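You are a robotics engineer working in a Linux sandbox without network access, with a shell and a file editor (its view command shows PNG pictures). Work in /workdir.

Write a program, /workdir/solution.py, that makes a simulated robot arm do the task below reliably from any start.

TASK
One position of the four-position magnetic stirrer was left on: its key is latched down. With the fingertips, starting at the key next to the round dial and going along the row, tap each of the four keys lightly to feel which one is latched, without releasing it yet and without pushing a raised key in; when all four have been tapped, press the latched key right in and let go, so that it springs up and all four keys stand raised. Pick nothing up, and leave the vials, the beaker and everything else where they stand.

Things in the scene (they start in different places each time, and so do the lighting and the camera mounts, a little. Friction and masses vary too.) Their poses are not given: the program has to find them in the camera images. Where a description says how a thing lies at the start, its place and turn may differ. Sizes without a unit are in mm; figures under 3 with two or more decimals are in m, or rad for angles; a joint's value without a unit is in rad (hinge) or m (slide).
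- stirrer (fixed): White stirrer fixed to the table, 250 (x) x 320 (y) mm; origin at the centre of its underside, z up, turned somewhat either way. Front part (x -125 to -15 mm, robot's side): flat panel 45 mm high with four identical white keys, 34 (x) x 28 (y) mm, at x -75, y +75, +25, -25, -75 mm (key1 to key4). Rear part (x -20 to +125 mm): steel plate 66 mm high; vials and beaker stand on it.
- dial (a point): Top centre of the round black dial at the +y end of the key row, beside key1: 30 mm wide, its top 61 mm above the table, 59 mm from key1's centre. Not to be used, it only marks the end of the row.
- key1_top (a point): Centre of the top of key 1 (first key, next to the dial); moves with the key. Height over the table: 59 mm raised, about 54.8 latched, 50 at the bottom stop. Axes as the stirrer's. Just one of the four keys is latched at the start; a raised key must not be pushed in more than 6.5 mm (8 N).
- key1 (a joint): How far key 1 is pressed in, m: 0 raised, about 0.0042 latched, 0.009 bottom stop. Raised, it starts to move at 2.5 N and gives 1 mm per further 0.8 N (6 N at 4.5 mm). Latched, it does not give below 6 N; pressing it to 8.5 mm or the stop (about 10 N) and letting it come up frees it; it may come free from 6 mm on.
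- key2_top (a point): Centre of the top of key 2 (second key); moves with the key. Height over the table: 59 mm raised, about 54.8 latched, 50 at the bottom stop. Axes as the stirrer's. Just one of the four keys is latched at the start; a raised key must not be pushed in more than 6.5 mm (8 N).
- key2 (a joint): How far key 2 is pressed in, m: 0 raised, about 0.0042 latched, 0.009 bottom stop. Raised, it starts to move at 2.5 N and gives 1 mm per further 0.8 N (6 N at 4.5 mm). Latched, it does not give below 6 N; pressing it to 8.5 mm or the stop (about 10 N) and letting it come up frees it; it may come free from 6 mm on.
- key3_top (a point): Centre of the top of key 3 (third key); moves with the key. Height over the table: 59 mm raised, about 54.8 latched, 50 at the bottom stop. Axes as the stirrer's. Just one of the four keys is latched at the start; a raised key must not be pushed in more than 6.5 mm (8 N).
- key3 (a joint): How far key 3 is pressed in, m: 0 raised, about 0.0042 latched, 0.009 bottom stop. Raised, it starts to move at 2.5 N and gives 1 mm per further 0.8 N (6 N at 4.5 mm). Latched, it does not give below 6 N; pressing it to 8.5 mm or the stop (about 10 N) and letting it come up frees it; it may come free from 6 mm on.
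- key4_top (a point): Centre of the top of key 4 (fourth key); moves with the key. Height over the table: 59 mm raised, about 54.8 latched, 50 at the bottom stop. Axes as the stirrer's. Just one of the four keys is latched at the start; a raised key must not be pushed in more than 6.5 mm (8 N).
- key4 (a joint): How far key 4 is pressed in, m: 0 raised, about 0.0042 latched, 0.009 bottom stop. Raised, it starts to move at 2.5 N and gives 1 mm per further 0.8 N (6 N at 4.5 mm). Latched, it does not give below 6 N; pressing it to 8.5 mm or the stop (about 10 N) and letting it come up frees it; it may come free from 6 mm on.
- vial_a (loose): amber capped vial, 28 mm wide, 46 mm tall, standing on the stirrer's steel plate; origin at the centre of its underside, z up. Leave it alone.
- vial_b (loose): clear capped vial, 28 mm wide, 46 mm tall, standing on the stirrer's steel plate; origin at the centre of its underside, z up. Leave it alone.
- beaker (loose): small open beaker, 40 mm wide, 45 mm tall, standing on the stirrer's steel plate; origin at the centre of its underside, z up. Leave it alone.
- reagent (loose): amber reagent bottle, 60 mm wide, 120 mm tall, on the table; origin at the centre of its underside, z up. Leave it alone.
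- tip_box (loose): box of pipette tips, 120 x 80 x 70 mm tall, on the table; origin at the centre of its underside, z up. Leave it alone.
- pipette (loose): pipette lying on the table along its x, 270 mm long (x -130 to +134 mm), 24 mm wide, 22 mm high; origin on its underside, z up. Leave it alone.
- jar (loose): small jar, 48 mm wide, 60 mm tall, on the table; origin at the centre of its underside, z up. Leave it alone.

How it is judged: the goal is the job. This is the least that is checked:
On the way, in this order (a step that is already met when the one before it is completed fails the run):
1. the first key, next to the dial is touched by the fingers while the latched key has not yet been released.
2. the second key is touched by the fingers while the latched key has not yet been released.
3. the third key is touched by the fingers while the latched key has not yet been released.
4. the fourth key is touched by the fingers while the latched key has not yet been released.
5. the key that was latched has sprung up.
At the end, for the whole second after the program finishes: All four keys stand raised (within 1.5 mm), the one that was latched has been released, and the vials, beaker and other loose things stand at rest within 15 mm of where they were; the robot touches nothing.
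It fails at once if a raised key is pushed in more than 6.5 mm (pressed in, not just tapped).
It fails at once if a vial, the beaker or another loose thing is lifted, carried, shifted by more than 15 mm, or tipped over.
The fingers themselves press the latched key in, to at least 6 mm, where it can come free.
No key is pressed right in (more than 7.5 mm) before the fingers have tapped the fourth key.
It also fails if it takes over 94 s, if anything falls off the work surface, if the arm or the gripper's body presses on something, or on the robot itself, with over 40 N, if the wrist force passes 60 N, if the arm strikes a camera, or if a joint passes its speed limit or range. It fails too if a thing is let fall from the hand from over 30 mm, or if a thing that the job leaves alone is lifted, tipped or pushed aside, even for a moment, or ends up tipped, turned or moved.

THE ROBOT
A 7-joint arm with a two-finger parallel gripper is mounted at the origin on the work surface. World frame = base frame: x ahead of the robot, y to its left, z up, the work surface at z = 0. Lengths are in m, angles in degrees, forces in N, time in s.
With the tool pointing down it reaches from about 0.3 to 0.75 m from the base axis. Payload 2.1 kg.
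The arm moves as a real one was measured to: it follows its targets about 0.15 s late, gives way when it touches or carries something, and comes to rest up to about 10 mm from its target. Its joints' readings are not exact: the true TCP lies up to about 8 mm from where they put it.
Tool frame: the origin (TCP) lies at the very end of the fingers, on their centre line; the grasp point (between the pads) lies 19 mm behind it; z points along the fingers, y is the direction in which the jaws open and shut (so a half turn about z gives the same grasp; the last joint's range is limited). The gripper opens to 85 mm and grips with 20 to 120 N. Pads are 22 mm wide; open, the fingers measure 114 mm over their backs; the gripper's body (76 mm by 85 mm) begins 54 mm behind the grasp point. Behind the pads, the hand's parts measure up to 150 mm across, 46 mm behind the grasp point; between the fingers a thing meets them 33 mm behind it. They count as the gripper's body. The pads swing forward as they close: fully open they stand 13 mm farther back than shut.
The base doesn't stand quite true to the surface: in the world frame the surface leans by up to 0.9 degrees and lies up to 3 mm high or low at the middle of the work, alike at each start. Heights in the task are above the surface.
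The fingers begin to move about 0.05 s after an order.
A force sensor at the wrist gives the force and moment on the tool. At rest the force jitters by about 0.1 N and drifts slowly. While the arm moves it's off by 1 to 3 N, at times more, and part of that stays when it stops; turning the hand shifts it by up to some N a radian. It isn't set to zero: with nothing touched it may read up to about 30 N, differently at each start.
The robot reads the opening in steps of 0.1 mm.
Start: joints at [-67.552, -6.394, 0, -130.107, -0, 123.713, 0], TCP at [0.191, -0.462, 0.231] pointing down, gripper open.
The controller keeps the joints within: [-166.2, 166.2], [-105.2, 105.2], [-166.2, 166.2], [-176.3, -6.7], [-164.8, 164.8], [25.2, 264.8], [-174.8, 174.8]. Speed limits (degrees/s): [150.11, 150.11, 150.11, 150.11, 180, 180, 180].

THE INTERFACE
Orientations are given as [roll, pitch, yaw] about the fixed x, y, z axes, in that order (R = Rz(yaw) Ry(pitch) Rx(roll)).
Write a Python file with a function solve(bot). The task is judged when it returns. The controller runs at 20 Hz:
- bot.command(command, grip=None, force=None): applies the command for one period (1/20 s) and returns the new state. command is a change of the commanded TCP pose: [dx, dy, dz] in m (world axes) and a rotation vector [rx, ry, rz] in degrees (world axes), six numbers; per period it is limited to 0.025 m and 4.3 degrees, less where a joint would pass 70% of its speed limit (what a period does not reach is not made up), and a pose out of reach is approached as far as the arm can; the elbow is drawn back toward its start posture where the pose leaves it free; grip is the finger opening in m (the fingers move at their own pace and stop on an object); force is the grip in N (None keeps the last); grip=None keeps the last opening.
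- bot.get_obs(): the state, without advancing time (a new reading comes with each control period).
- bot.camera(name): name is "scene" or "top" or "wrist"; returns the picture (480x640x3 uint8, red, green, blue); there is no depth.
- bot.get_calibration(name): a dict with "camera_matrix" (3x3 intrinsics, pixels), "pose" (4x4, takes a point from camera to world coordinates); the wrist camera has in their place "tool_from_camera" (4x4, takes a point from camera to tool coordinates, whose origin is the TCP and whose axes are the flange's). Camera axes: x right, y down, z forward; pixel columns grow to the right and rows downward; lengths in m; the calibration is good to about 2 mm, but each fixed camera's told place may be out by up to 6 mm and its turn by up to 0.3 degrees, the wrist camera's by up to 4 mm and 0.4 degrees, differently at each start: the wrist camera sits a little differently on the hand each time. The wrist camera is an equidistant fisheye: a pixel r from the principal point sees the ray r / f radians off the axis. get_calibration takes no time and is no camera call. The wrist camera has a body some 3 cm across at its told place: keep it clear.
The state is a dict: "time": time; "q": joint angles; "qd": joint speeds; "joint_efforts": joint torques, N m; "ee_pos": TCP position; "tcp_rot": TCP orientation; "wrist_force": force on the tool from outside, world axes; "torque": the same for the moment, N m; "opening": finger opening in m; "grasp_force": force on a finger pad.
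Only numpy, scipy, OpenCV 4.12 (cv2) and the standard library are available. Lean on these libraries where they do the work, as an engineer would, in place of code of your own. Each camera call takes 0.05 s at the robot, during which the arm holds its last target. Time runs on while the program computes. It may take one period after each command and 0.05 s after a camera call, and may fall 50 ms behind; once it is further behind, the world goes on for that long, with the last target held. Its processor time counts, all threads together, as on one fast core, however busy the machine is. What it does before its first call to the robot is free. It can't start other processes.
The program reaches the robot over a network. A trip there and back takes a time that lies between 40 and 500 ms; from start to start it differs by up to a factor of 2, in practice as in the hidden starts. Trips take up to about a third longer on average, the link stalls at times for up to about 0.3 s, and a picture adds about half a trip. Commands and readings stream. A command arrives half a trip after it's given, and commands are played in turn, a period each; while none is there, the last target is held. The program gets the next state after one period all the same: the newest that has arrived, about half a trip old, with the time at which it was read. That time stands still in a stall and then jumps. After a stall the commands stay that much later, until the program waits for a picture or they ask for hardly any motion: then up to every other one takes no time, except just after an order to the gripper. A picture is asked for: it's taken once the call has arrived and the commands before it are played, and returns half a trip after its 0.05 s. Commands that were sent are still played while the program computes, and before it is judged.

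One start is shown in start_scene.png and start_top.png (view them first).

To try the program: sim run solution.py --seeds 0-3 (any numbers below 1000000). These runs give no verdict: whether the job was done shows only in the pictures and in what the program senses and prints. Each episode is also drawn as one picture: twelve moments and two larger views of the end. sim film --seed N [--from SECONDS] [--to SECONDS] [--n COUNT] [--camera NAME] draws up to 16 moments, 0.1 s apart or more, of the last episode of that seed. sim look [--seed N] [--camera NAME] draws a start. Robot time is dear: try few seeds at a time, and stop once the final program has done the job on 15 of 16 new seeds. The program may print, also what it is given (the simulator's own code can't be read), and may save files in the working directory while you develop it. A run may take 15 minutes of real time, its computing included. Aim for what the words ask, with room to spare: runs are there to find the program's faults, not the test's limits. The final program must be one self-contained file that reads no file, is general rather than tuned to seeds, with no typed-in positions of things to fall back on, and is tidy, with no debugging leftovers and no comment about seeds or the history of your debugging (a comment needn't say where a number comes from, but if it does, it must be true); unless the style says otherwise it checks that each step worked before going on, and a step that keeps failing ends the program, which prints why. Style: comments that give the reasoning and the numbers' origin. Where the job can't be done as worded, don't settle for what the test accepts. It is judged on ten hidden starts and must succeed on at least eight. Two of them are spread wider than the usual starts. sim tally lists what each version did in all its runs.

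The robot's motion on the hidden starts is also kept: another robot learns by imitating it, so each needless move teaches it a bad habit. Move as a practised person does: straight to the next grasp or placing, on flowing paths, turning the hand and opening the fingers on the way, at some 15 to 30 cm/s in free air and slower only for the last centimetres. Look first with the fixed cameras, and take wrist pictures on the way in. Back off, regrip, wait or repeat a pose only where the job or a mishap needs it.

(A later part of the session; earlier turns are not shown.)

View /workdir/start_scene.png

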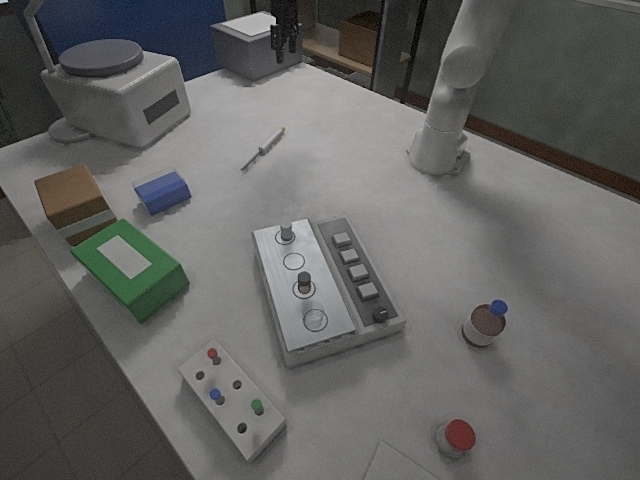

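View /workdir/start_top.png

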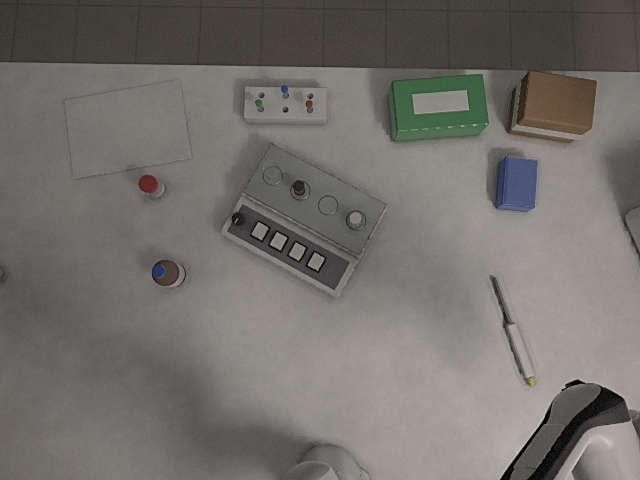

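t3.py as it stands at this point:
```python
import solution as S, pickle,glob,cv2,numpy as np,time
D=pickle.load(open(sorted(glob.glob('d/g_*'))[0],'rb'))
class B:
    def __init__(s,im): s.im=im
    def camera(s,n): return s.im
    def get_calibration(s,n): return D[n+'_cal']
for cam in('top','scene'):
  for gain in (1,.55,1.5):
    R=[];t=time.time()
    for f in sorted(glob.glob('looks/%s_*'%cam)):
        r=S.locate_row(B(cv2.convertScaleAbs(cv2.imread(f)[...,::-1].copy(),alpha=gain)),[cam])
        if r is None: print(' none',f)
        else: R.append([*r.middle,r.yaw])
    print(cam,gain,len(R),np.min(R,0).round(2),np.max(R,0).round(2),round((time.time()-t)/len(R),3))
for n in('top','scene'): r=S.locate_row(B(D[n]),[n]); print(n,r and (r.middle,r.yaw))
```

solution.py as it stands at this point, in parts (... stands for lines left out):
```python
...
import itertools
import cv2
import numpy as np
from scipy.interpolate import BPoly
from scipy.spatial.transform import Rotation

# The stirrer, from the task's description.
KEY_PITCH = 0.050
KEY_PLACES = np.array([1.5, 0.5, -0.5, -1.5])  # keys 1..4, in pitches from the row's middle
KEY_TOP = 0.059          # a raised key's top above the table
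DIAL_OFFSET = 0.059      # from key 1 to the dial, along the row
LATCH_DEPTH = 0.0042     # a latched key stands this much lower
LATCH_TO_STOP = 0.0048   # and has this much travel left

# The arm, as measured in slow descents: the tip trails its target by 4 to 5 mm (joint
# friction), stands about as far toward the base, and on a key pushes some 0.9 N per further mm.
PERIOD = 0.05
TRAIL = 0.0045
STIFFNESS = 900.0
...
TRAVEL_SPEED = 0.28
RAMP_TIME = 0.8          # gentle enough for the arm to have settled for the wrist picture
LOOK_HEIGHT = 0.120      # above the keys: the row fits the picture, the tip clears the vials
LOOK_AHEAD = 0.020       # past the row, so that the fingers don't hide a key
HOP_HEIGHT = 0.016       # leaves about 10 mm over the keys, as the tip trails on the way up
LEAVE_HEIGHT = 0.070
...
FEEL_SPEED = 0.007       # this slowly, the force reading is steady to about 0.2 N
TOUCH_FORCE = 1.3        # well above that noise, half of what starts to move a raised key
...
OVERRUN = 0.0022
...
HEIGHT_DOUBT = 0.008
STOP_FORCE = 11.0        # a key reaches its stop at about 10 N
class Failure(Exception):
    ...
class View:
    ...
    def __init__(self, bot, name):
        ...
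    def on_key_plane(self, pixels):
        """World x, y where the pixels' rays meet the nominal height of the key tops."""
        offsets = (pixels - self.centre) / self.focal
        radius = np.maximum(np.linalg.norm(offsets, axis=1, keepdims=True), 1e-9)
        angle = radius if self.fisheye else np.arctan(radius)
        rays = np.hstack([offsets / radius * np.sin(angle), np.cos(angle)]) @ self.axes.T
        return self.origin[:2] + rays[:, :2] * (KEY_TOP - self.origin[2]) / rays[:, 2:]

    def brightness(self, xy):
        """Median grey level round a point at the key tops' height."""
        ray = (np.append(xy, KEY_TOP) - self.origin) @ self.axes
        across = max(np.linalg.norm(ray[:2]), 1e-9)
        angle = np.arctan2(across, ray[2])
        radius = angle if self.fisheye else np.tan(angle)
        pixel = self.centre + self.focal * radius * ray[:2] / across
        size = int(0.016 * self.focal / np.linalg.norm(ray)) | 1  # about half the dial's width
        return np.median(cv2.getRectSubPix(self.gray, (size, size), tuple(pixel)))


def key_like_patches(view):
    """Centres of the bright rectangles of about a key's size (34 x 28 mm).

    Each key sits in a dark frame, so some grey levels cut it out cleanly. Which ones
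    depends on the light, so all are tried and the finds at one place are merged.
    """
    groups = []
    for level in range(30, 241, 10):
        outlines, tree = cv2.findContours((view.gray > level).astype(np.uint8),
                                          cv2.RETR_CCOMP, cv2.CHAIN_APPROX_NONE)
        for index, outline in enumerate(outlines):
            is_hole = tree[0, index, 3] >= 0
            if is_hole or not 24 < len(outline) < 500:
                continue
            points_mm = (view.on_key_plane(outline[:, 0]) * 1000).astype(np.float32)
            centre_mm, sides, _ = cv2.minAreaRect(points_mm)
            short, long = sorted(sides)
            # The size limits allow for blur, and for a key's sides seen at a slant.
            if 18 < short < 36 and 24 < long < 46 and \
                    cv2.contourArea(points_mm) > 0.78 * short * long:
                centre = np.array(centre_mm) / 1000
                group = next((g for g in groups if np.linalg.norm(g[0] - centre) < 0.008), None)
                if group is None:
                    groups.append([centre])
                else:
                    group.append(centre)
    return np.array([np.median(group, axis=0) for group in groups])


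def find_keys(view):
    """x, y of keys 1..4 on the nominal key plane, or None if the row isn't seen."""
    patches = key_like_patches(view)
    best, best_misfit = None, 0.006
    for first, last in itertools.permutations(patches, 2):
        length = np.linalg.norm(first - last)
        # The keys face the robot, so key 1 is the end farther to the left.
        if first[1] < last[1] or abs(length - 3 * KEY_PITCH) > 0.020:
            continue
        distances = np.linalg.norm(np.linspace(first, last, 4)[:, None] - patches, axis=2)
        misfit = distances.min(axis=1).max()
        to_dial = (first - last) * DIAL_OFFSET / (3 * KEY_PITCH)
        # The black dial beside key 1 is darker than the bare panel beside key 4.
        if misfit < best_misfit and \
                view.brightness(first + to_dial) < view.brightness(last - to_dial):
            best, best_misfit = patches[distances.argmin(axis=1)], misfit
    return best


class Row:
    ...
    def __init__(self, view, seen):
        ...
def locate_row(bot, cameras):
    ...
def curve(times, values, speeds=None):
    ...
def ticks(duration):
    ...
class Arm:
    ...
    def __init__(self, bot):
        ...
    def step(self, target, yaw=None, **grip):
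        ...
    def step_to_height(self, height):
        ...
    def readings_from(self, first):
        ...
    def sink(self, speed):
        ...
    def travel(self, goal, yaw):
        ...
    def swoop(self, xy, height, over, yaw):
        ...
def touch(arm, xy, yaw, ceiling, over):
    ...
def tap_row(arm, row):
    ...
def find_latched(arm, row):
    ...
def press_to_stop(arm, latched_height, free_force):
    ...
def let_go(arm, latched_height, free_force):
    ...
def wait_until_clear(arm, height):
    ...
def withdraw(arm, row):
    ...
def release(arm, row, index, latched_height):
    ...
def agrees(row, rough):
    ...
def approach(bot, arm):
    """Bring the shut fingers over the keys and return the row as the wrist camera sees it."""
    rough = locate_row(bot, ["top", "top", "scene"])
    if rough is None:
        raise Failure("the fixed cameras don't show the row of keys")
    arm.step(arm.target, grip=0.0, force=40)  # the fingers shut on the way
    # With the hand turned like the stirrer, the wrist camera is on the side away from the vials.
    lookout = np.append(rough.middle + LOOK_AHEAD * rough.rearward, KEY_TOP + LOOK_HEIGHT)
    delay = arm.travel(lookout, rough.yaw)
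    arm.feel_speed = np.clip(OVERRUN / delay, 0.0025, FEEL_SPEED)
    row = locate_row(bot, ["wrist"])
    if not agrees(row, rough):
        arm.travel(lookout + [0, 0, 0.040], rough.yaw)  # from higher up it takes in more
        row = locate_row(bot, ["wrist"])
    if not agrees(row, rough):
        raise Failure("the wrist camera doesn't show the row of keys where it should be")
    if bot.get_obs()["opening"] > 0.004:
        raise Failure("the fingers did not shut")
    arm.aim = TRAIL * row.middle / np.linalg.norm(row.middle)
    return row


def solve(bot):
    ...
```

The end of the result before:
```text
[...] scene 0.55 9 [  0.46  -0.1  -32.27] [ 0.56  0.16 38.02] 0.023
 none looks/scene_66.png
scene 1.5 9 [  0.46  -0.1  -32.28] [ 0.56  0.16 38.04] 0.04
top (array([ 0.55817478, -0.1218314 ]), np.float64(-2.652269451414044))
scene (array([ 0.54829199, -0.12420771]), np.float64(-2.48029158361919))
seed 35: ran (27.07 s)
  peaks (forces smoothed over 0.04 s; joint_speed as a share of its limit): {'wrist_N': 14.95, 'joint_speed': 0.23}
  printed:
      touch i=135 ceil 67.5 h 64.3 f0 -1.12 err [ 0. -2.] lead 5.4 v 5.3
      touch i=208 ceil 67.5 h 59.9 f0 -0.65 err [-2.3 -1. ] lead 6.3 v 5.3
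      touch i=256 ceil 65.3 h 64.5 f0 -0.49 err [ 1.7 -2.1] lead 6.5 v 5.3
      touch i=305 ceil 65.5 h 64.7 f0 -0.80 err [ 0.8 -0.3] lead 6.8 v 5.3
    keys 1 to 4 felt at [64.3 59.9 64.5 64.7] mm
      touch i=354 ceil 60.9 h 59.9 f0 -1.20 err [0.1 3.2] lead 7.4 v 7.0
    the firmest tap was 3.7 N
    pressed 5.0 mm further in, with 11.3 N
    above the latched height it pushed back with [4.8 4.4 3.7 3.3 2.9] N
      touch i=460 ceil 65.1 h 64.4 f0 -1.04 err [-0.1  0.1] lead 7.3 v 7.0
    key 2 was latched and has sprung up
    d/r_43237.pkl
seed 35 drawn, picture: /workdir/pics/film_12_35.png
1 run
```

```bash
cd /workdir; sim look --seed 96 --camera scene | awk '{print $2}' | xargs -I{} mv {} looks/scene_96.png; cat > t4.py <<'E'
exec(open('t3.py').read().split("for cam")[0])
o=[]
for f in('top_96','scene_96','scene_66'):
    im=cv2.imread('looks/%s.png'%f); cam=f.split('_')[0]
    v=S.View(B(im[...,::-1].copy()),cam); P=S.key_like_patches(v); print(f,P.round(3).tolist(),S.find_keys(v))
    o.append(cv2.resize(im[90:390,140:520],None,fx=1.7,fy=1.7,interpolation=cv2.INTER_CUBIC))
cv2.imwrite('d/z.png',np.hstack(o))
E
python3 t4.py
```

View /workdir/d/z.png

```text
top_96 [[0.431, 0.083], [0.443, 0.131], [0.454, 0.179], [0.465, 0.228]] None
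scene_96 [[0.449, 0.156], [0.441, 0.108], [0.465, 0.253], [0.459, 0.205], [0.57, 0.25]] [[0.46478958 0.25289386]
 [0.45946829 0.20519839]
 [0.44926421 0.15646651]
 [0.44113148 0.1075883 ]]
scene_66 [[0.477, -0.026], [0.466, 0.022], [0.454, 0.072], [0.447, 0.123]] None
```

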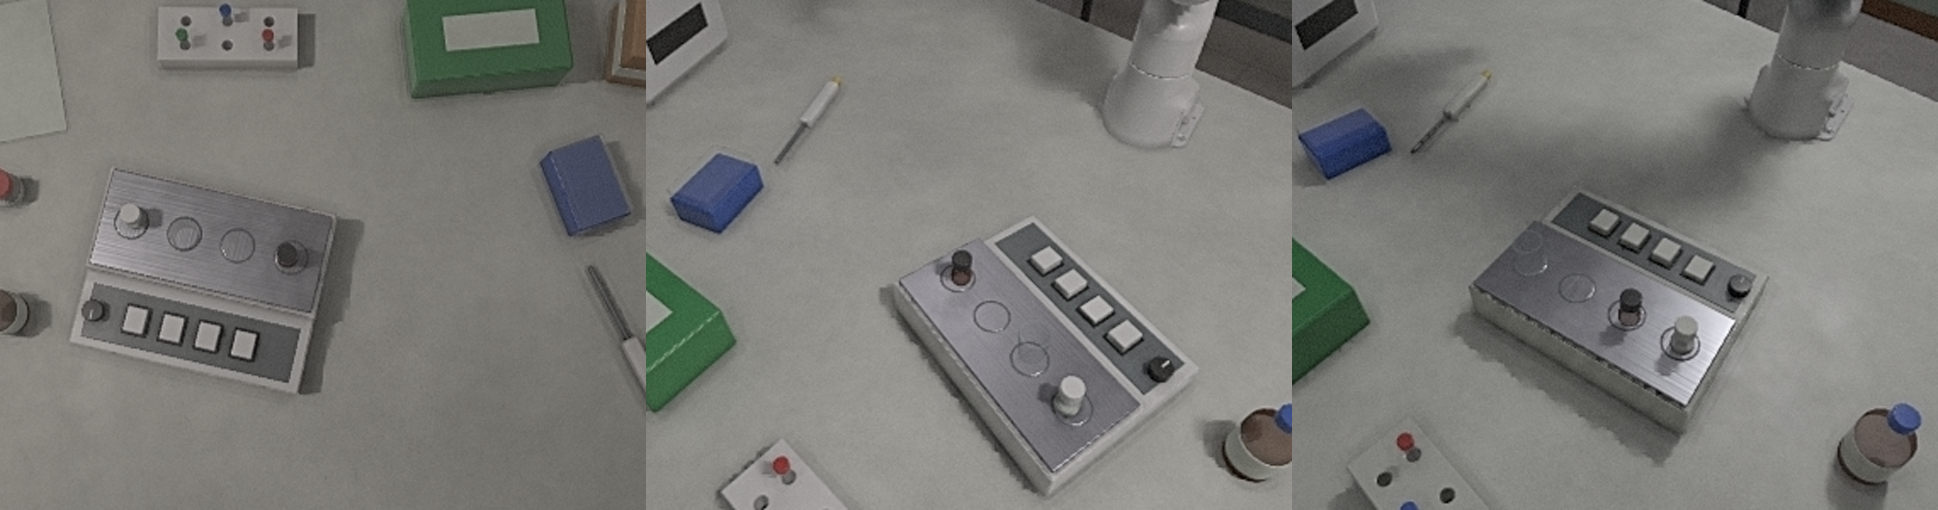

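```bash
cd /workdir; cat > ed3.py <<'E'
s=open('solution.py').read()
def rep(a,b):
    global s
    assert s.count(a)==1,a
    s=s.replace(a,b)
def between(a,b,new):
    global s
    i=s.index(a); j=s.index(b,i); s=s[:i]+new+s[j:]
between("\n    def brightness","\n\ndef key_like","")
rep("DIAL_OFFSET = 0.059      # from key 1 to the dial, along the row\n","")
between("        to_dial =","            best, best_misfit = patches","        if misfit < best_misfit:\n")
rep("        # The keys face the robot, so key 1 is the end farther to the left.\n",
    "        # The keys face the robot, so the dial and key 1 are at the row's +y end. That is\n        # surer than looking for the dial, which glare can make as light as the panel.\n")
rep('["top", "top", "scene"]','["top", "scene", "top"]')
open('solution.py','w').write(s)
E
python3 ed3.py; python3 t3.py; cat solution.py; sim run solution.py --seeds 96,200-206
```

```text
top 1 90 [  0.43  -0.26 -38.68] [ 0.6   0.18 34.61] 0.028
top 0.55 90 [  0.43  -0.26 -38.67] [ 0.6   0.18 34.6 ] 0.021
top 1.5 90 [  0.43  -0.26 -38.64] [ 0.6   0.18 34.6 ] 0.034
scene 1 11 [  0.45  -0.1  -32.35] [ 0.56  0.18 37.95] 0.033
scene 0.55 11 [  0.45  -0.1  -32.27] [ 0.56  0.18 38.02] 0.021
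scene 1.5 11 [  0.45  -0.1  -32.28] [ 0.56  0.18 38.04] 0.039
top (array([ 0.55817478, -0.1218314 ]), np.float64(-2.652269451414044))
scene (array([ 0.54829199, -0.12420771]), np.float64(-2.48029158361919))
"""Feel which of the stirrer's four keys is latched, then release it.

1. A fixed camera finds the row of keys; the hand shuts and turns on its way there.
2. One wrist picture places the row relative to the hand. That cancels the errors of the
   fixed camera and of the arm's readings, which together can exceed half a key's width.
3. The shut fingertips tap keys 1 to 4. The latched key is the one felt 4.2 mm lower.
4. That key is pressed to its stop. On the way up, the fingers feel it follow them above
   its latched height, which shows that it has come free.

Units are m, s, N and degrees. Heights are those of the arm's own readings.
"""
import itertools

import cv2
import numpy as np
from scipy.interpolate import BPoly
from scipy.spatial.transform import Rotation

# The stirrer, from the task's description.
KEY_PITCH = 0.050
KEY_PLACES = np.array([1.5, 0.5, -0.5, -1.5])  # keys 1..4, in pitches from the row's middle
KEY_TOP = 0.059          # a raised key's top above the table
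LATCH_DEPTH = 0.0042     # a latched key stands this much lower
LATCH_TO_STOP = 0.0048   # and has this much travel left

# The arm, as measured in slow descents: the tip trails its target by 4 to 5 mm (joint
# friction), stands about as far toward the base, and on a key pushes some 0.9 N per further mm.
PERIOD = 0.05
TRAIL = 0.0045
STIFFNESS = 900.0

# Motion.
TRAVEL_SPEED = 0.28
RAMP_TIME = 0.8          # gentle enough for the arm to have settled for the wrist picture
LOOK_HEIGHT = 0.120      # above the keys: the row fits the picture, the tip clears the vials
LOOK_AHEAD = 0.020       # past the row, so that the fingers don't hide a key
HOP_HEIGHT = 0.016       # leaves about 10 mm over the keys, as the tip trails on the way up
LEAVE_HEIGHT = 0.070

# Touch.
FEEL_SPEED = 0.007       # this slowly, the force reading is steady to about 0.2 N
TOUCH_FORCE = 1.3        # well above that noise, half of what starts to move a raised key
# A touch is reported late, and the target sinks on meanwhile. The speed is lowered to keep
# that to this much: a tap of 3 to 5 N, short of the 6 N at which the latched key gives.
OVERRUN = 0.0022
# The keys may stand this much higher than the wrist camera puts them: 4 mm for its mounting,
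# 4 mm because their white sides and the latched key make the row look farther away.
HEIGHT_DOUBT = 0.008
STOP_FORCE = 11.0        # a key reaches its stop at about 10 N


class Failure(Exception):
    """A step did not work, and the job can't go on."""


# ---------------------------------------------------------------- seeing

class View:
    """A picture together with the pose and lens of the camera that took it."""

    def __init__(self, bot, name):
        self.gray = cv2.GaussianBlur(cv2.cvtColor(bot.camera(name), cv2.COLOR_RGB2GRAY),
                                     (0, 0), 0.7)
        calibration = bot.get_calibration(name)
        matrix = np.asarray(calibration["camera_matrix"])
        self.focal, self.centre = matrix[0, 0], matrix[:2, 2]
        self.fisheye = name == "wrist"
        if self.fisheye:
            state = bot.get_obs()
            tool = np.eye(4)
            tool[:3, :3] = Rotation.from_euler("xyz", state["tcp_rot"], degrees=True).as_matrix()
            tool[:3, 3] = state["ee_pos"]
            pose = tool @ np.asarray(calibration["tool_from_camera"])
        else:
            pose = np.asarray(calibration["pose"])
        self.axes, self.origin = pose[:3, :3], pose[:3, 3]

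    def on_key_plane(self, pixels):
        """World x, y where the pixels' rays meet the nominal height of the key tops."""
        offsets = (pixels - self.centre) / self.focal
        radius = np.maximum(np.linalg.norm(offsets, axis=1, keepdims=True), 1e-9)
        angle = radius if self.fisheye else np.arctan(radius)
        rays = np.hstack([offsets / radius * np.sin(angle), np.cos(angle)]) @ self.axes.T
        return self.origin[:2] + rays[:, :2] * (KEY_TOP - self.origin[2]) / rays[:, 2:]


def key_like_patches(view):
    """Centres of the bright rectangles of about a key's size (34 x 28 mm).

    Each key sits in a dark frame, so some grey levels cut it out cleanly. Which ones
    depends on the light, so all are tried and the finds at one place are merged.
    """
    groups = []
    for level in range(30, 241, 10):
        outlines, tree = cv2.findContours((view.gray > level).astype(np.uint8),
                                          cv2.RETR_CCOMP, cv2.CHAIN_APPROX_NONE)
        for index, outline in enumerate(outlines):
            is_hole = tree[0, index, 3] >= 0
            if is_hole or not 24 < len(outline) < 500:
                continue
            points_mm = (view.on_key_plane(outline[:, 0]) * 1000).astype(np.float32)
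            centre_mm, sides, _ = cv2.minAreaRect(points_mm)
            short, long = sorted(sides)
            # The size limits allow for blur, and for a key's sides seen at a slant.
            if 18 < short < 36 and 24 < long < 46 and \
                    cv2.contourArea(points_mm) > 0.78 * short * long:
                centre = np.array(centre_mm) / 1000
                group = next((g for g in groups if np.linalg.norm(g[0] - centre) < 0.008), None)
                if group is None:
                    groups.append([centre])
                else:
                    group.append(centre)
    return np.array([np.median(group, axis=0) for group in groups])


def find_keys(view):
    """x, y of keys 1..4 on the nominal key plane, or None if the row isn't seen."""
    patches = key_like_patches(view)
    best, best_misfit = None, 0.006
    for first, last in itertools.permutations(patches, 2):
        length = np.linalg.norm(first - last)
        # The keys face the robot, so the dial and key 1 are at the row's +y end. That is
        # surer than looking for the dial, which glare can make as light as the panel.
        if first[1] < last[1] or abs(length - 3 * KEY_PITCH) > 0.020:
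            continue
        distances = np.linalg.norm(np.linspace(first, last, 4)[:, None] - patches, axis=2)
        misfit = distances.min(axis=1).max()
        if misfit < best_misfit:
            best, best_misfit = patches[distances.argmin(axis=1)], misfit
    return best


class Row:
    """The row of keys: its middle, the keys' x, y, their raised height, and its turn."""

    def __init__(self, view, seen):
        step, middle = np.polyfit(KEY_PLACES, seen, 1)
        along = step / np.linalg.norm(step)
        middle = np.append(middle, KEY_TOP)
        if view.fisheye:
            # From close by, the pitch as seen tells the keys' true distance.
            middle = view.origin + (middle - view.origin) * KEY_PITCH / np.linalg.norm(step)
        self.middle, self.height = middle[:2], middle[2]
        self.keys = self.middle + np.outer(KEY_PLACES * KEY_PITCH, along)
        self.rearward = np.array([along[1], -along[0]])
        self.yaw = np.degrees(np.arctan2(self.rearward[1], self.rearward[0]))


def locate_row(bot, cameras):
    """The row as seen by the first of the cameras that finds it, or None."""
    for name in cameras:
        view = View(bot, name)
        seen = find_keys(view)
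        if seen is not None:
            return Row(view, seen)
    return None


# ---------------------------------------------------------------- moving

def curve(times, values, speeds=None):
    """Minimum-jerk curve through the knots (at rest there, unless speeds are given).

    Returns a function of time that is constant before the first and after the last knot.
    """
    values = np.array(values, float)
    zeros = np.zeros_like(values)
    knots = np.stack([values, zeros if speeds is None else speeds, zeros], axis=1)
    spline = BPoly.from_derivatives(times, knots)
    return lambda t: spline(np.clip(t, times[0], times[-1]))


def ticks(duration):
    """The end times of the control periods that cover a duration."""
    return np.linspace(0, duration, int(np.ceil(duration / PERIOD - 1e-6)) + 1)[1:]


class Arm:
    """Keeps the commanded pose, tool pointing down, and the readings that have come back."""

    def __init__(self, bot):
        self.bot = bot
        self.state = bot.get_obs()
        self.target = np.array(self.state["ee_pos"], float)
        self.yaw = self.state["tcp_rot"][2]
        self.readings = []   # rows of time, x, y, z, upward force; each reading once
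        self.aim = np.zeros(2)  # added to a target so that the tip itself lands on it
        self.feel_speed = FEEL_SPEED

    def step(self, target, yaw=None, **grip):
        """Command one period. Returns whether a new reading came with it."""
        yaw = self.yaw if yaw is None else yaw
        last_time = self.state["time"]
        self.state = self.bot.command([*(target - self.target), 0, 0, yaw - self.yaw], **grip)
        self.target, self.yaw = np.array(target, float), yaw
        fresh = self.state["time"] > last_time
        if fresh:
            self.readings.append([self.state["time"], *self.state["ee_pos"],
                                  self.state["wrist_force"][2]])
        return fresh

    def step_to_height(self, height):
        return self.step(np.append(self.target[:2], height))

    def readings_from(self, first):
        return np.array(self.readings[first:]).reshape(-1, 5)

    def sink(self, speed):
        return self.step_to_height(self.target[2] - speed * PERIOD)

    def travel(self, goal, yaw):
        """Straight to a pose in free air. Returns how late, in s, the readings followed."""
        start = np.append(self.target, self.yaw)
        change = np.append(goal, yaw) - start
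        distance = max(np.linalg.norm(change[:3]), 1e-6)
        duration = max(distance / TRAVEL_SPEED + RAMP_TIME, 1.0)
        ramp = min(RAMP_TIME, 0.45 * duration)
        rate = 1 / (duration - ramp)
        progress = curve([0, ramp, duration - ramp, duration],
                         [0, rate * ramp / 2, 1 - rate * ramp / 2, 1], [0, rate, rate, 0])
        gaps = []
        for share in progress(ticks(duration)):
            pose = start + share * change
            self.step(pose[:3], pose[3])
            gaps.append(np.linalg.norm(self.target - self.state["ee_pos"]))
        # The larger gaps are those at full speed; the very largest may be a stall's.
        return np.percentile(gaps, 75) / (rate * distance)

    def swoop(self, xy, height, over, yaw):
        """One arc by way of the height `over` to above a key, ending at the feeling speed."""
        xy = xy + self.aim
        distance = np.linalg.norm(xy - self.target[:2])
        crossing = 0.45 + distance / TRAVEL_SPEED
        rise, fall = 0.45, 0.55
        # Coming off a key, the first half of the rise only unloads it, so the crossing waits.
        set_off = 0.25
        if self.target[2] >= over:  # from well above
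            set_off, times, heights = 0.0, [0, crossing + fall], [height]
        elif distance < KEY_PITCH / 2:  # the same key once more
            times, heights = [0, rise, rise + fall], [over, height]
        else:
            times, heights = [0, rise, crossing, crossing + fall], [over, over, height]
        z = curve(times, [self.target[2], *heights], [0] * len(heights) + [-self.feel_speed])
        across = curve([set_off, set_off + crossing], [[*self.target[:2], self.yaw], [*xy, yaw]])
        for t in ticks(times[-1]):
            x, y, turn = across(t)
            self.step(np.array([x, y, z(t)]), turn)


# ---------------------------------------------------------------- feeling

def touch(arm, xy, yaw, ceiling, over):
    """Go to a key whose top is at `ceiling` or lower, and sink until it is felt.

    Returns the height of the touch and the force that the sensor read in free air.
    """
    first = len(arm.readings)
    arm.swoop(xy, ceiling - 0.001, over, yaw)
    informed = True
    for _ in ticks(12.0):
        # Never sink blind: hold while the link stalls or the readings are of the last key.
        informed = arm.sink(arm.feel_speed if informed else 0.0)
        log = arm.readings_from(first)
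        in_air = log[:, 3] > over - HOP_HEIGHT + 0.003
        informed = informed and in_air.any()
        if not informed:
            continue
        # The sensor isn't zeroed and drifts, so each touch has its own zero: the median
        # over the arc that led to it.
        log = log[in_air.argmax():]
        free_force = np.median(log[log[:, 3] > ceiling + 0.001, 4])
        before, now = log[-2:][0], log[-1]
        # Fast motion upsets the sensor by more than TOUCH_FORCE, so only slow readings count.
        slow = np.linalg.norm(now[1:4] - before[1:4]) < 0.025 * (now[0] - before[0])
        if slow and now[3] < ceiling + 0.005 and \
                min(before[4], now[4]) > free_force + TOUCH_FORCE:
            arm.aim += 0.6 * (xy - before[1:3])  # friction leaves a like error on the next key
            return before[3], free_force
        if now[3] < ceiling - 2 * HEIGHT_DOUBT - LATCH_DEPTH:
            break
    raise Failure("no key was felt where the camera saw one")


def tap_row(arm, row):
    """Tap keys 1 to 4 in turn and return the heights at which they were felt."""
    heights = []
    for xy in row.keys:
        ceiling = row.height + HEIGHT_DOUBT
        if len(heights) == 1:
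            # Key 1 may be the latched one, so key 2 may stand that much higher.
            ceiling = np.clip(ceiling, heights[0] + 0.001, heights[0] + 0.001 + LATCH_DEPTH)
        elif heights:
            ceiling = max(heights) + 0.001  # one of any two keys is raised
        heights.append(touch(arm, xy, row.yaw, ceiling, ceiling + HOP_HEIGHT)[0])
    return np.array(heights)


def find_latched(arm, row):
    """Returns the latched key's index and the height at which it was felt."""
    for _ in range(2):
        heights = tap_row(arm, row)
        print("keys 1 to 4 felt at", np.round(heights * 1000, 1), "mm")
        lowest, *raised = np.sort(heights)
        # The table's lean (0.9 degrees at most) makes up to 2.4 mm along the row.
        if raised[0] - lowest > LATCH_DEPTH / 2 and np.ptp(raised) < 0.003 and \
                abs(np.mean(raised) - lowest - LATCH_DEPTH) < 0.002:
            return int(heights.argmin()), lowest
    raise Failure("the taps don't show three raised keys and one latched")


def press_to_stop(arm, latched_height, free_force):
    """With the tip on the latched key, push it in until it meets its stop."""
    # Briskly to a target that should give about 6 N at the stop, slowly from there on.
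    brisk_to = latched_height - LATCH_TO_STOP - TRAIL - 6.0 / STIFFNESS
    z = curve([0, 0.5], [arm.target[2], brisk_to], [-arm.feel_speed, -FEEL_SPEED])
    for height in z(ticks(0.5)):
        arm.step_to_height(height)
    for _ in ticks(3.0):
        force = arm.state["wrist_force"][2] - free_force
        travel = latched_height - arm.state["ee_pos"][2]
        if force > STOP_FORCE and travel > LATCH_TO_STOP - 0.001:
            print(f"pressed {travel * 1000:.1f} mm further in, with {force:.1f} N")
            return
        if force > 2 * STOP_FORCE:
            break
        arm.sink(FEEL_SPEED)
    raise Failure(f"the latched key went only {travel * 1000:.1f} mm in, with {force:.1f} N")


def let_go(arm, latched_height, free_force):
    """Rise off the pressed key. Returns whether it was felt to follow the fingers up."""
    first = len(arm.readings)
    # Unload the key, pass from its latched to its raised height slowly enough for several
    # readings, then up and away.
    off_key = latched_height + LATCH_DEPTH + 0.002
    z = curve([0, 0.6, 1.0, 1.8],
              [arm.target[2], latched_height - 0.001, off_key, off_key + LEAVE_HEIGHT],
              [0, 0.018, 0.018, 0])
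    for height in z(ticks(1.8)):
        arm.step_to_height(height)
    wait_until_clear(arm, off_key)
    log = arm.readings_from(first)
    rise = log[:, 3] - latched_height
    # A key that is still latched can't push here; a free one pushes with 2.5 N or more.
    forces = log[(rise > 0.001) & (rise < LATCH_DEPTH - 0.0005), 4] - free_force
    print("above the latched height it pushed back with", np.round(forces, 1), "N")
    return len(forces) > 0 and np.median(forces) > TOUCH_FORCE


def wait_until_clear(arm, height):
    """Hold the target until the late readings show the tip 10 mm above a height."""
    for _ in ticks(2.0):
        if arm.state["ee_pos"][2] > height + 0.010:
            return
        arm.step(arm.target)
    raise Failure("the hand did not come up off the keys")


def withdraw(arm, row):
    """Straight up, clear of the keys."""
    clear = max(arm.target[2], row.height + LEAVE_HEIGHT)
    arm.travel(np.append(arm.target[:2], clear), arm.yaw)


def release(arm, row, index, latched_height):
    """Press the latched key and let go; again only if it is felt to be still down."""
    raised_height = latched_height + LATCH_DEPTH
    over = raised_height + 0.001 + HOP_HEIGHT
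    ceiling = latched_height + 0.001
    arm.feel_speed = FEEL_SPEED  # the latched key no longer has to be spared
    for attempt in range(3):
        height, free_force = touch(arm, row.keys[index], row.yaw, ceiling, over)
        # Feeling the height first makes sure that a raised key is never pushed in.
        if height > latched_height + LATCH_DEPTH / 2:
            if attempt == 0:
                raise Failure(f"key {index + 1} doesn't feel latched at the second touch")
            withdraw(arm, row)
            return
        if attempt == 0:
            log = arm.readings_from(0)
            firmest = log[log[:, 3] < raised_height + 0.001, 4].max() - free_force
            print(f"the firmest tap was {firmest:.1f} N")
        press_to_stop(arm, latched_height, free_force)
        if let_go(arm, latched_height, free_force):
            return
        ceiling = raised_height + 0.001
    raise Failure(f"key {index + 1} was not felt to spring up after three presses")


# ---------------------------------------------------------------- the job

def agrees(row, rough):
    """Whether the wrist camera's row is within the summed errors of cameras, arm and table."""
    return row is not None and np.linalg.norm(row.middle - rough.middle) < 0.035 and \
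        abs(row.height - KEY_TOP) < 0.018


def approach(bot, arm):
    """Bring the shut fingers over the keys and return the row as the wrist camera sees it."""
    rough = locate_row(bot, ["top", "scene", "top"])
    if rough is None:
        raise Failure("the fixed cameras don't show the row of keys")
    arm.step(arm.target, grip=0.0, force=40)  # the fingers shut on the way
    # With the hand turned like the stirrer, the wrist camera is on the side away from the vials.
    lookout = np.append(rough.middle + LOOK_AHEAD * rough.rearward, KEY_TOP + LOOK_HEIGHT)
    delay = arm.travel(lookout, rough.yaw)
    arm.feel_speed = np.clip(OVERRUN / delay, 0.0025, FEEL_SPEED)
    row = locate_row(bot, ["wrist"])
    if not agrees(row, rough):
        arm.travel(lookout + [0, 0, 0.040], rough.yaw)  # from higher up it takes in more
        row = locate_row(bot, ["wrist"])
    if not agrees(row, rough):
        raise Failure("the wrist camera doesn't show the row of keys where it should be")
    if bot.get_obs()["opening"] > 0.004:
        raise Failure("the fingers did not shut")
    arm.aim = TRAIL * row.middle / np.linalg.norm(row.middle)
    return row


def solve(bot):
    arm = Arm(bot)
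    row = None
    try:
        row = approach(bot, arm)
        index, latched_height = find_latched(arm, row)
        release(arm, row, index, latched_height)
        print(f"key {index + 1} was latched and has sprung up")
    except Failure as reason:
        print("stopped:", reason)
        if row is not None:
            withdraw(arm, row)
seed 96: ran (23.87 s)
  peaks (forces smoothed over 0.04 s; joint_speed as a share of its limit): {'wrist_N': 14.26, 'joint_speed': 0.22}
  printed:
    keys 1 to 4 felt at [64.1 59.7 64.1 64.2] mm
    the firmest tap was 3.2 N
    pressed 4.9 mm further in, with 13.3 N
    above the latched height it pushed back with [4.2 4.2 3.4 2.7 2.4] N
    key 2 was latched and has sprung up
seed 200: ran (25.27 s)
  peaks (forces smoothed over 0.04 s; joint_speed as a share of its limit): {'wrist_N': 14.17, 'joint_speed': 0.17}
  printed:
    keys 1 to 4 felt at [64.1 64.2 59.9 64.4] mm
    the firmest tap was 2.8 N
    pressed 5.0 mm further in, with 11.7 N
    above the latched height it pushed back with [4.2 3.3 2.8 2.3] N
    key 3 was latched and has sprung up
seed 201: ran (23.46 s)
  peaks (forces smoothed over 0.04 s; joint_speed as a share of its limit): {'wrist_N': 13.61, 'joint_speed': 0.18}
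  printed:
    keys 1 to 4 felt at [60.  64.6 64.8 65. ] mm
    the firmest tap was 6.1 N
    pressed 4.9 mm further in, with 11.1 N
    above the latched height it pushed back with [4.6 4.2 3.7 3.3 3.1] N
    key 1 was latched and has sprung up
seed 202: ran (22.41 s)
  peaks (forces smoothed over 0.04 s; joint_speed as a share of its limit): {'wrist_N': 17.6, 'joint_speed': 0.2}
  printed:
    keys 1 to 4 felt at [64.2 59.8 64.3 64.5] mm
    the firmest tap was 3.5 N
    pressed 5.0 mm further in, with 17.5 N
    above the latched height it pushed back with [4.7 4.4 3.6 3.2] N
    key 2 was latched and has sprung up
seed 203: ran (21.27 s)
  peaks (forces smoothed over 0.04 s; joint_speed as a share of its limit): {'wrist_N': 14.75, 'joint_speed': 0.17}
  printed:
    keys 1 to 4 felt at [60.1 64.8 65.  65.3] mm
    the firmest tap was 6.1 N
    pressed 4.9 mm further in, with 11.1 N
    above the latched height it pushed back with [4.5 4.  3.5 3.2 2.6] N
    key 1 was latched and has sprung up
seed 204: ran (25.38 s)
  peaks (forces smoothed over 0.04 s; joint_speed as a share of its limit): {'wrist_N': 14.88, 'joint_speed': 0.23}
  printed:
    keys 1 to 4 felt at [64.1 64.1 59.8 64.3] mm
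    the firmest tap was 2.7 N
    pressed 5.0 mm further in, with 13.3 N
    above the latched height it pushed back with [3.9 3.8 3.3 2.8] N
    key 3 was latched and has sprung up
seed 205: ran (23.37 s)
  peaks (forces smoothed over 0.04 s; joint_speed as a share of its limit): {'wrist_N': 13.27, 'joint_speed': 0.16}
  printed:
    keys 1 to 4 felt at [60.1 64.7 64.9 65.2] mm
    the firmest tap was 3.0 N
    pressed 4.9 mm further in, with 11.4 N
    above the latched height it pushed back with [4.5 3.7 3.2 2.4] N
    key 1 was latched and has sprung up
seed 206: ran (23.41 s)
  peaks (forces smoothed over 0.04 s; joint_speed as a share of its limit): {'wrist_N': 15.02, 'joint_speed': 0.16}
  printed:
    keys 1 to 4 felt at [60.  64.6 64.8 65. ] mm
    the firmest tap was 6.4 N
    pressed 5.0 mm further in, with 11.1 N
    above the latched height it pushed back with [5.1 4.6 4.2 4.1 3.4 2.9] N
    key 1 was latched and has sprung up
seed 96 drawn, picture: /workdir/pics/film_20_96.png
seed 200 drawn, picture: /workdir/pics/film_20_200.png
seed 201 drawn, picture: /workdir/pics/film_20_201.png
seed 202 drawn, picture: /workdir/pics/film_20_202.png
seed 203 drawn, picture: /workdir/pics/film_20_203.png
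seed 204 drawn, picture: /workdir/pics/film_20_204.png
seed 205 drawn, picture: /workdir/pics/film_20_205.png
seed 206 drawn, picture: /workdir/pics/film_20_206.png
8 run
```

```bash
cd /workdir; cat solution.py wrap.py > dev.py; sim run dev.py --seeds 201,206 | tee o.txt; cat > a3.py <<'E'
import pickle,sys,numpy as np
for n in sys.argv[1:]:
    L,P=pickle.load(open('d/r_%s.pkl'%n,'rb')); f0=np.median([l[1]['wrist_force'] for l in L[70:100]],0)
    i0=[i for i,l in enumerate(L) if i>90 and l[1]['ee_pos'][2]<.0605][0]
    for i in range(i0-22,i0+20):
        p,o=L[i]; print(i,'%.2f cmd %.2f'%(o['time'],p[2]*1e3),(o['ee_pos']*1e3).round(2),(o['wrist_force']-f0).round(1),(o['q']-L[i0][1]['q']).round(2))
E
python3 a3.py $(grep -o 'r_[0-9]*' o.txt | cut -c3-)
```

```text
seed 201: ran (23.46 s)
  peaks (forces smoothed over 0.04 s; joint_speed as a share of its limit): {'wrist_N': 13.61, 'joint_speed': 0.18}
  printed:
      touch i=140 ceil 67.1 h 60.0 f0 1.79 err [ 0.1 -3.1] lead 5.7 v 4.1
      touch i=190 ceil 65.2 h 64.6 f0 1.84 err [-0.4 -2.3] lead 5.5 v 4.1
      touch i=242 ceil 65.6 h 64.8 f0 2.12 err [-0.7 -0. ] lead 5.7 v 4.1
      touch i=298 ceil 65.8 h 65.0 f0 1.85 err [-1.1  1.5] lead 6.2 v 4.1
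    keys 1 to 4 felt at [60.  64.6 64.8 65. ] mm
      touch i=351 ceil 61.0 h 60.0 f0 1.81 err [-0.8  2.8] lead 7.7 v 7.0
    the firmest tap was 6.1 N
    pressed 4.9 mm further in, with 11.1 N
    above the latched height it pushed back with [4.6 4.2 3.7 3.3 3.1] N
    key 1 was latched and has sprung up
    d/r_10504.pkl
seed 206: ran (23.41 s)
  peaks (forces smoothed over 0.04 s; joint_speed as a share of its limit): {'wrist_N': 15.02, 'joint_speed': 0.16}
  printed:
      touch i=135 ceil 67.0 h 60.0 f0 3.61 err [-1.8 -2.9] lead 5.2 v 4.1
      touch i=185 ceil 65.2 h 64.6 f0 3.79 err [ 0.8 -2.1] lead 5.8 v 4.1
      touch i=237 ceil 65.6 h 64.8 f0 3.67 err [ 0.2 -0.4] lead 6.0 v 4.1
      touch i=288 ceil 65.8 h 65.0 f0 3.54 err [0.1 1. ] lead 5.8 v 4.1
    keys 1 to 4 felt at [60.  64.6 64.8 65. ] mm
      touch i=342 ceil 61.0 h 60.0 f0 3.32 err [-0.6  3.2] lead 8.0 v 7.0
    the firmest tap was 6.4 N
    pressed 5.0 mm further in, with 11.1 N
    above the latched height it pushed back with [5.1 4.6 4.2 4.1 3.4 2.9] N
    key 1 was latched and has sprung up
    d/r_96332.pkl
seed 201 drawn, picture: /workdir/pics/film_22_201.png
seed 206 drawn, picture: /workdir/pics/film_22_206.png
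2 run
114 6.76 cmd 59.39 [543.84 -19.86  64.45] [-0.1  0.  -0.1] [-3.01 -0.39  2.95 -0.   -0.98 -0.53 -0.  ]
115 6.83 cmd 59.18 [543.83 -20.04  64.34] [-0.1 -0.2 -0.2] [-2.77 -0.39  2.71 -0.   -0.97 -0.51 -0.  ]
116 6.88 cmd 58.98 [543.83 -20.15  64.3 ] [-0.1 -0.1 -0.2] [-2.63 -0.39  2.58 -0.   -0.97 -0.51 -0.  ]
117 6.88 cmd 58.77 [543.84 -20.16  64.29] [-0.1 -0.1 -0.2] [-2.61 -0.39  2.55 -0.   -0.96 -0.5  -0.  ]
118 6.93 cmd 58.57 [543.88 -20.23  64.22] [-0.1 -0.2  0. ] [-2.45 -0.38  2.39  0.   -0.93 -0.49 -0.  ]
119 7.03 cmd 58.37 [543.81 -20.28  63.9 ] [-0.1 -0.3 -0.2] [-2.15 -0.36  2.1  -0.   -0.83 -0.46 -0.  ]
120 7.08 cmd 58.16 [543.85 -20.24  63.72] [ 0.  -0.2 -0.2] [-2.   -0.34  1.95  0.   -0.78 -0.43  0.  ]
121 7.13 cmd 57.96 [543.85 -20.2   63.49] [ 0.  -0.1 -0.1] [-1.85 -0.32  1.81 -0.   -0.73 -0.4  -0.  ]
122 7.18 cmd 57.75 [543.84 -20.22  63.25] [-0.  -0.1  0. ] [-1.71 -0.3   1.67  0.   -0.67 -0.37 -0.  ]
123 7.23 cmd 57.55 [543.82 -20.15  62.97] [-0.1 -0.2  0.1] [-1.57 -0.27  1.54 -0.   -0.62 -0.34 -0.  ]
124 7.27 cmd 57.34 [543.84 -20.15  62.84] [-0.2 -0.1 -0. ] [-1.47 -0.26  1.44  0.   -0.58 -0.32 -0.  ]
125 7.32 cmd 57.14 [543.86 -20.18  62.61] [-0.1 -0.1 -0. ] [-1.34 -0.23  1.31 -0.   -0.53 -0.29  0.  ]
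126 7.35 cmd 56.93 [543.84 -20.14  62.45] [-0.  -0.2 -0.1] [-1.25 -0.22  1.23  0.   -0.49 -0.28 -0.  ]
127 7.40 cmd 56.73 [543.84 -20.19  62.25] [-0.  -0.3 -0.1] [-1.13 -0.2   1.1  -0.   -0.45 -0.25 -0.  ]
128 7.43 cmd 56.52 [543.86 -20.14  62.12] [-0.1 -0.3  0.1] [-1.04 -0.18  1.01  0.   -0.41 -0.23 -0.  ]
129 7.47 cmd 56.32 [543.87 -20.16  61.95] [-0.1 -0.3 -0.1] [-0.93 -0.17  0.91 -0.   -0.37 -0.2  -0.  ]
130 7.53 cmd 56.12 [543.87 -20.12  61.76] [-0.1 -0.2  0.1] [-0.81 -0.15  0.79 -0.   -0.32 -0.18 -0.  ]
131 7.62 cmd 55.91 [543.89 -20.16  61.39] [-0.1 -0.2  0. ] [-0.57 -0.11  0.55  0.   -0.22 -0.13 -0.  ]
132 7.67 cmd 55.71 [543.87 -20.09  61.16] [-0.  -0.2 -0. ] [-0.45 -0.09  0.44 -0.   -0.18 -0.11 -0.  ]
133 7.72 cmd 55.50 [543.9  -20.09  60.99] [-0.2 -0.2  0.1] [-0.35 -0.07  0.34  0.   -0.14 -0.08 -0.  ]
134 7.76 cmd 55.30 [543.89 -20.07  60.83] [ 0.  -0.3  0. ] [-0.26 -0.05  0.25 -0.   -0.1  -0.06 -0.  ]
135 7.83 cmd 55.09 [543.93 -20.06  60.58] [-0.1 -0.3  0. ] [-0.11 -0.02  0.11  0.   -0.04 -0.03 -0.  ]
136 7.88 cmd 54.89 [543.92 -20.07  60.38] [-0.2 -0.3 -0.1] [0. 0. 0. 0. 0. 0. 0.]
137 7.93 cmd 54.68 [543.91 -20.04  60.11] [-0.1 -0.1  0.1] [ 0.12  0.03 -0.12 -0.    0.05  0.03 -0.  ]
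138 7.98 cmd 54.48 [543.93 -20.04  59.97] [-0.5 -0.2  1.3] [ 0.23  0.04 -0.22 -0.    0.09  0.06 -0.  ]
139 8.03 cmd 54.27 [543.95 -20.1   59.97] [-0.6 -0.1  1.5] [ 0.31  0.04 -0.31  0.    0.13  0.06 -0.  ]
140 8.07 cmd 54.56 [543.96 -20.04  59.95] [-0.6 -0.2  1.7] [ 0.41  0.04 -0.4   0.    0.17  0.06 -0.  ]
141 8.12 cmd 56.21 [543.97 -20.03  59.93] [-0.6 -0.   2.2] [ 0.49  0.04 -0.47 -0.    0.2   0.07 -0.  ]
142 8.17 cmd 59.62 [543.97 -20.06  59.9 ] [-0.8 -0.1  2.6] [ 0.58  0.04 -0.57 -0.    0.24  0.07 -0.  ]
143 8.21 cmd 64.44 [543.98 -20.04  59.89] [-0.9 -0.2  3. ] [ 0.66  0.04 -0.64  0.    0.27  0.08 -0.  ]
144 8.26 cmd 69.87 [543.98 -20.05  59.87] [-0.9 -0.2  3.3] [ 0.75  0.04 -0.73  0.    0.31  0.08 -0.  ]
145 8.33 cmd 74.90 [543.99 -20.04  59.86] [-1.  -0.1  3.8] [ 0.88  0.04 -0.86 -0.    0.37  0.09 -0.  ]
146 8.37 cmd 78.66 [544.   -20.04  59.83] [-1.1 -0.1  4.1] [ 0.94  0.04 -0.92 -0.    0.39  0.09  0.  ]
147 8.41 cmd 80.67 [544.02 -20.04  59.84] [-1.2 -0.2  4.3] [ 1.01  0.04 -0.99 -0.    0.42  0.1  -0.  ]
148 8.46 cmd 81.16 [543.98 -20.08  59.79] [-1.3 -0.   4.5] [ 1.1   0.04 -1.07 -0.    0.45  0.1  -0.  ]
149 8.53 cmd 81.17 [543.99 -20.02  59.76] [-1.4 -0.1  5. ] [ 1.23  0.04 -1.19 -0.    0.5   0.1  -0.  ]
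150 8.59 cmd 81.17 [544.02 -20.04  59.77] [-1.5 -0.1  5.4] [ 1.32  0.04 -1.28 -0.    0.54  0.11 -0.  ]
151 8.64 cmd 81.17 [544.01 -20.04  59.74] [-1.4 -0.1  5.4] [ 1.4   0.04 -1.36 -0.    0.58  0.11 -0.  ]
152 8.68 cmd 81.17 [544.03 -20.    59.74] [-1.5 -0.2  5.7] [ 1.46  0.04 -1.42 -0.    0.6   0.11 -0.01]
153 8.73 cmd 80.98 [544.07 -20.05  59.74] [-1.8 -0.2  5.7] [ 1.54  0.04 -1.5   0.    0.64  0.12 -0.03]
154 8.78 cmd 80.22 [544.04 -20.05  59.71] [-1.7 -0.2  6. ] [ 1.6   0.04 -1.56 -0.    0.67  0.12 -0.05]
155 8.82 cmd 78.75 [544.13 -20.02  59.77] [-2.1 -0.2  5.3] [ 1.66  0.04 -1.62  0.01  0.72  0.12 -0.08]
108 6.47 cmd 59.98 [567.59 -29.74  64.81] [0.1 0.2 0.1] [-3.23 -0.36  3.2  -0.   -1.18 -0.55  0.  ]
109 6.53 cmd 59.77 [567.61 -29.91  64.73] [-0.   0.1  0. ] [-3.03 -0.36  3.   -0.   -1.18 -0.54  0.  ]
110 6.58 cmd 59.56 [567.59 -30.1   64.62] [-0.1 -0.   0.1] [-2.86 -0.36  2.83 -0.   -1.18 -0.52  0.  ]
111 6.62 cmd 59.36 [567.65 -30.17  64.61] [-0.  -0.1  0.1] [-2.75 -0.36  2.72  0.   -1.17 -0.51  0.  ]
112 6.67 cmd 59.15 [567.62 -30.25  64.43] [-0.1 -0.2  0.2] [-2.59 -0.35  2.56 -0.   -1.14 -0.49  0.  ]
113 6.72 cmd 58.94 [567.62 -30.25  64.24] [ 0.  -0.   0.2] [-2.42 -0.34  2.4  -0.   -1.09 -0.47  0.  ]
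114 6.77 cmd 58.73 [567.66 -30.29  64.07] [ 0.1 -0.   0.1] [-2.26 -0.32  2.24  0.   -1.03 -0.44  0.  ]
115 6.86 cmd 58.53 [567.62 -30.25  63.59] [ 0.1 -0.   0.2] [-1.97 -0.28  1.96 -0.   -0.9  -0.39  0.  ]
116 6.92 cmd 58.32 [567.64 -30.21  63.33] [ 0.  -0.   0.3] [-1.8  -0.26  1.78 -0.   -0.83 -0.36 -0.  ]
117 6.97 cmd 58.11 [567.63 -30.23  63.1 ] [0.2 0.1 0.1] [-1.65 -0.24  1.63 -0.   -0.76 -0.33  0.  ]
118 7.00 cmd 57.91 [567.63 -30.18  62.98] [0.3 0.  0.2] [-1.55 -0.23  1.54 -0.   -0.72 -0.31  0.  ]
119 7.05 cmd 57.70 [567.66 -30.23  62.75] [0.1 0.1 0.3] [-1.41 -0.21  1.4  -0.   -0.65 -0.28 -0.  ]
120 7.09 cmd 57.49 [567.66 -30.2   62.58] [0.  0.  0.2] [-1.3  -0.2   1.28 -0.   -0.6  -0.26  0.  ]
121 7.14 cmd 57.29 [567.68 -30.22  62.4 ] [-0.2  0.1  0.3] [-1.16 -0.18  1.15 -0.   -0.53 -0.24  0.  ]
122 7.17 cmd 57.08 [567.64 -30.15  62.23] [-0.2  0.1  0.3] [-1.07 -0.17  1.06 -0.   -0.49 -0.22  0.  ]
123 7.20 cmd 56.87 [567.69 -30.14  62.17] [-0.2  0.3  0.2] [-1.   -0.16  0.99 -0.   -0.46 -0.21  0.  ]
124 7.25 cmd 56.67 [567.68 -30.16  61.96] [-0.   0.2  0.2] [-0.87 -0.14  0.86 -0.   -0.4  -0.18  0.  ]
125 7.36 cmd 56.46 [567.65 -30.14  61.48] [0.1 0.1 0.1] [-0.59 -0.1   0.59 -0.   -0.27 -0.13  0.  ]
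126 7.42 cmd 56.25 [567.71 -30.14  61.3 ] [0.  0.1 0.2] [-0.45 -0.08  0.45 -0.   -0.21 -0.1   0.  ]
127 7.46 cmd 56.05 [567.68 -30.15  61.1 ] [-0.   0.3  0.3] [-0.35 -0.06  0.34 -0.   -0.16 -0.08  0.01]
128 7.46 cmd 55.84 [567.68 -30.15  61.1 ] [-0.   0.3  0.3] [-0.35 -0.06  0.34 -0.   -0.16 -0.08  0.01]
129 7.51 cmd 55.84 [567.67 -30.14  60.89] [ 0.1 -0.   0.4] [-0.23 -0.04  0.23 -0.   -0.1  -0.05  0.  ]
130 7.61 cmd 55.63 [567.71 -30.09  60.48] [-0.  -0.   0.4] [0. 0. 0. 0. 0. 0. 0.]
131 7.67 cmd 55.43 [567.71 -30.1   60.25] [-0.1  0.1  0. ] [ 0.13  0.02 -0.13 -0.    0.06  0.03  0.  ]
132 7.72 cmd 55.22 [567.71 -30.07  60.05] [-0.2  0.1  1.1] [ 0.24  0.04 -0.24 -0.    0.11  0.06  0.  ]
133 7.74 cmd 55.01 [567.74 -30.06  60.  ] [-0.5 -0.   1.4] [ 0.29  0.05 -0.29 -0.    0.14  0.07  0.  ]
134 7.79 cmd 54.80 [567.78 -30.05  60.01] [-0.3 -0.2  2.2] [ 0.39  0.04 -0.39  0.    0.19  0.07  0.  ]
135 7.87 cmd 55.09 [567.8  -30.07  59.97] [-0.8  0.1  2.6] [ 0.54  0.05 -0.53  0.    0.26  0.09  0.  ]
136 7.92 cmd 56.70 [567.75 -30.08  59.91] [-0.9 -0.1  3.2] [ 0.64  0.04 -0.63 -0.    0.31  0.09  0.  ]
137 7.97 cmd 60.04 [567.78 -30.04  59.9 ] [-0.9  0.1  3.6] [ 0.73  0.04 -0.72 -0.    0.35  0.09  0.  ]
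138 8.02 cmd 64.76 [567.78 -30.08  59.87] [-1.2  0.   4.1] [ 0.83  0.04 -0.82 -0.    0.4   0.1   0.  ]
139 8.06 cmd 70.08 [567.79 -30.05  59.84] [-1.2  0.   4.6] [ 0.9   0.05 -0.89 -0.    0.44  0.1  -0.  ]
140 8.11 cmd 75.02 [567.82 -30.04  59.85] [-1.4 -0.   4.9] [ 0.99  0.04 -0.98  0.    0.48  0.11 -0.01]
141 8.13 cmd 78.71 [567.81 -30.07  59.83] [-1.4 -0.1  5.1] [ 1.03  0.04 -1.02 -0.    0.51  0.11 -0.02]
142 8.18 cmd 80.70 [567.78 -30.05  59.78] [-1.5 -0.   5.2] [ 1.12  0.05 -1.11 -0.    0.55  0.11 -0.04]
143 8.24 cmd 81.19 [567.82 -30.04  59.81] [-1.5  0.   5.5] [ 1.22  0.04 -1.21  0.    0.61  0.11 -0.08]
144 8.29 cmd 81.20 [567.81 -30.09  59.77] [-1.7 -0.   5.8] [ 1.31  0.05 -1.3   0.01  0.66  0.11 -0.11]
145 8.37 cmd 81.20 [567.82 -30.05  59.75] [-1.8  0.1  6.2] [ 1.43  0.05 -1.42  0.01  0.73  0.11 -0.16]
146 8.41 cmd 81.20 [567.83 -30.06  59.75] [-1.8  0.   6.1] [ 1.5   0.04 -1.48  0.01  0.77  0.11 -0.18]
147 8.46 cmd 81.19 [567.9  -30.09  59.8 ] [-2.1 -0.1  5.8] [ 1.57  0.04 -1.56  0.02  0.82  0.11 -0.22]
148 8.52 cmd 81.00 [568.04 -30.03  59.87] [-2.9 -0.2  4.6] [ 1.66  0.05 -1.65  0.04  0.88  0.11 -0.26]
149 8.57 cmd 80.24 [568.27 -30.03  60.04] [-2.3 -0.2  1.6] [ 1.72  0.04 -1.71  0.06  0.95  0.11 -0.3 ]
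```

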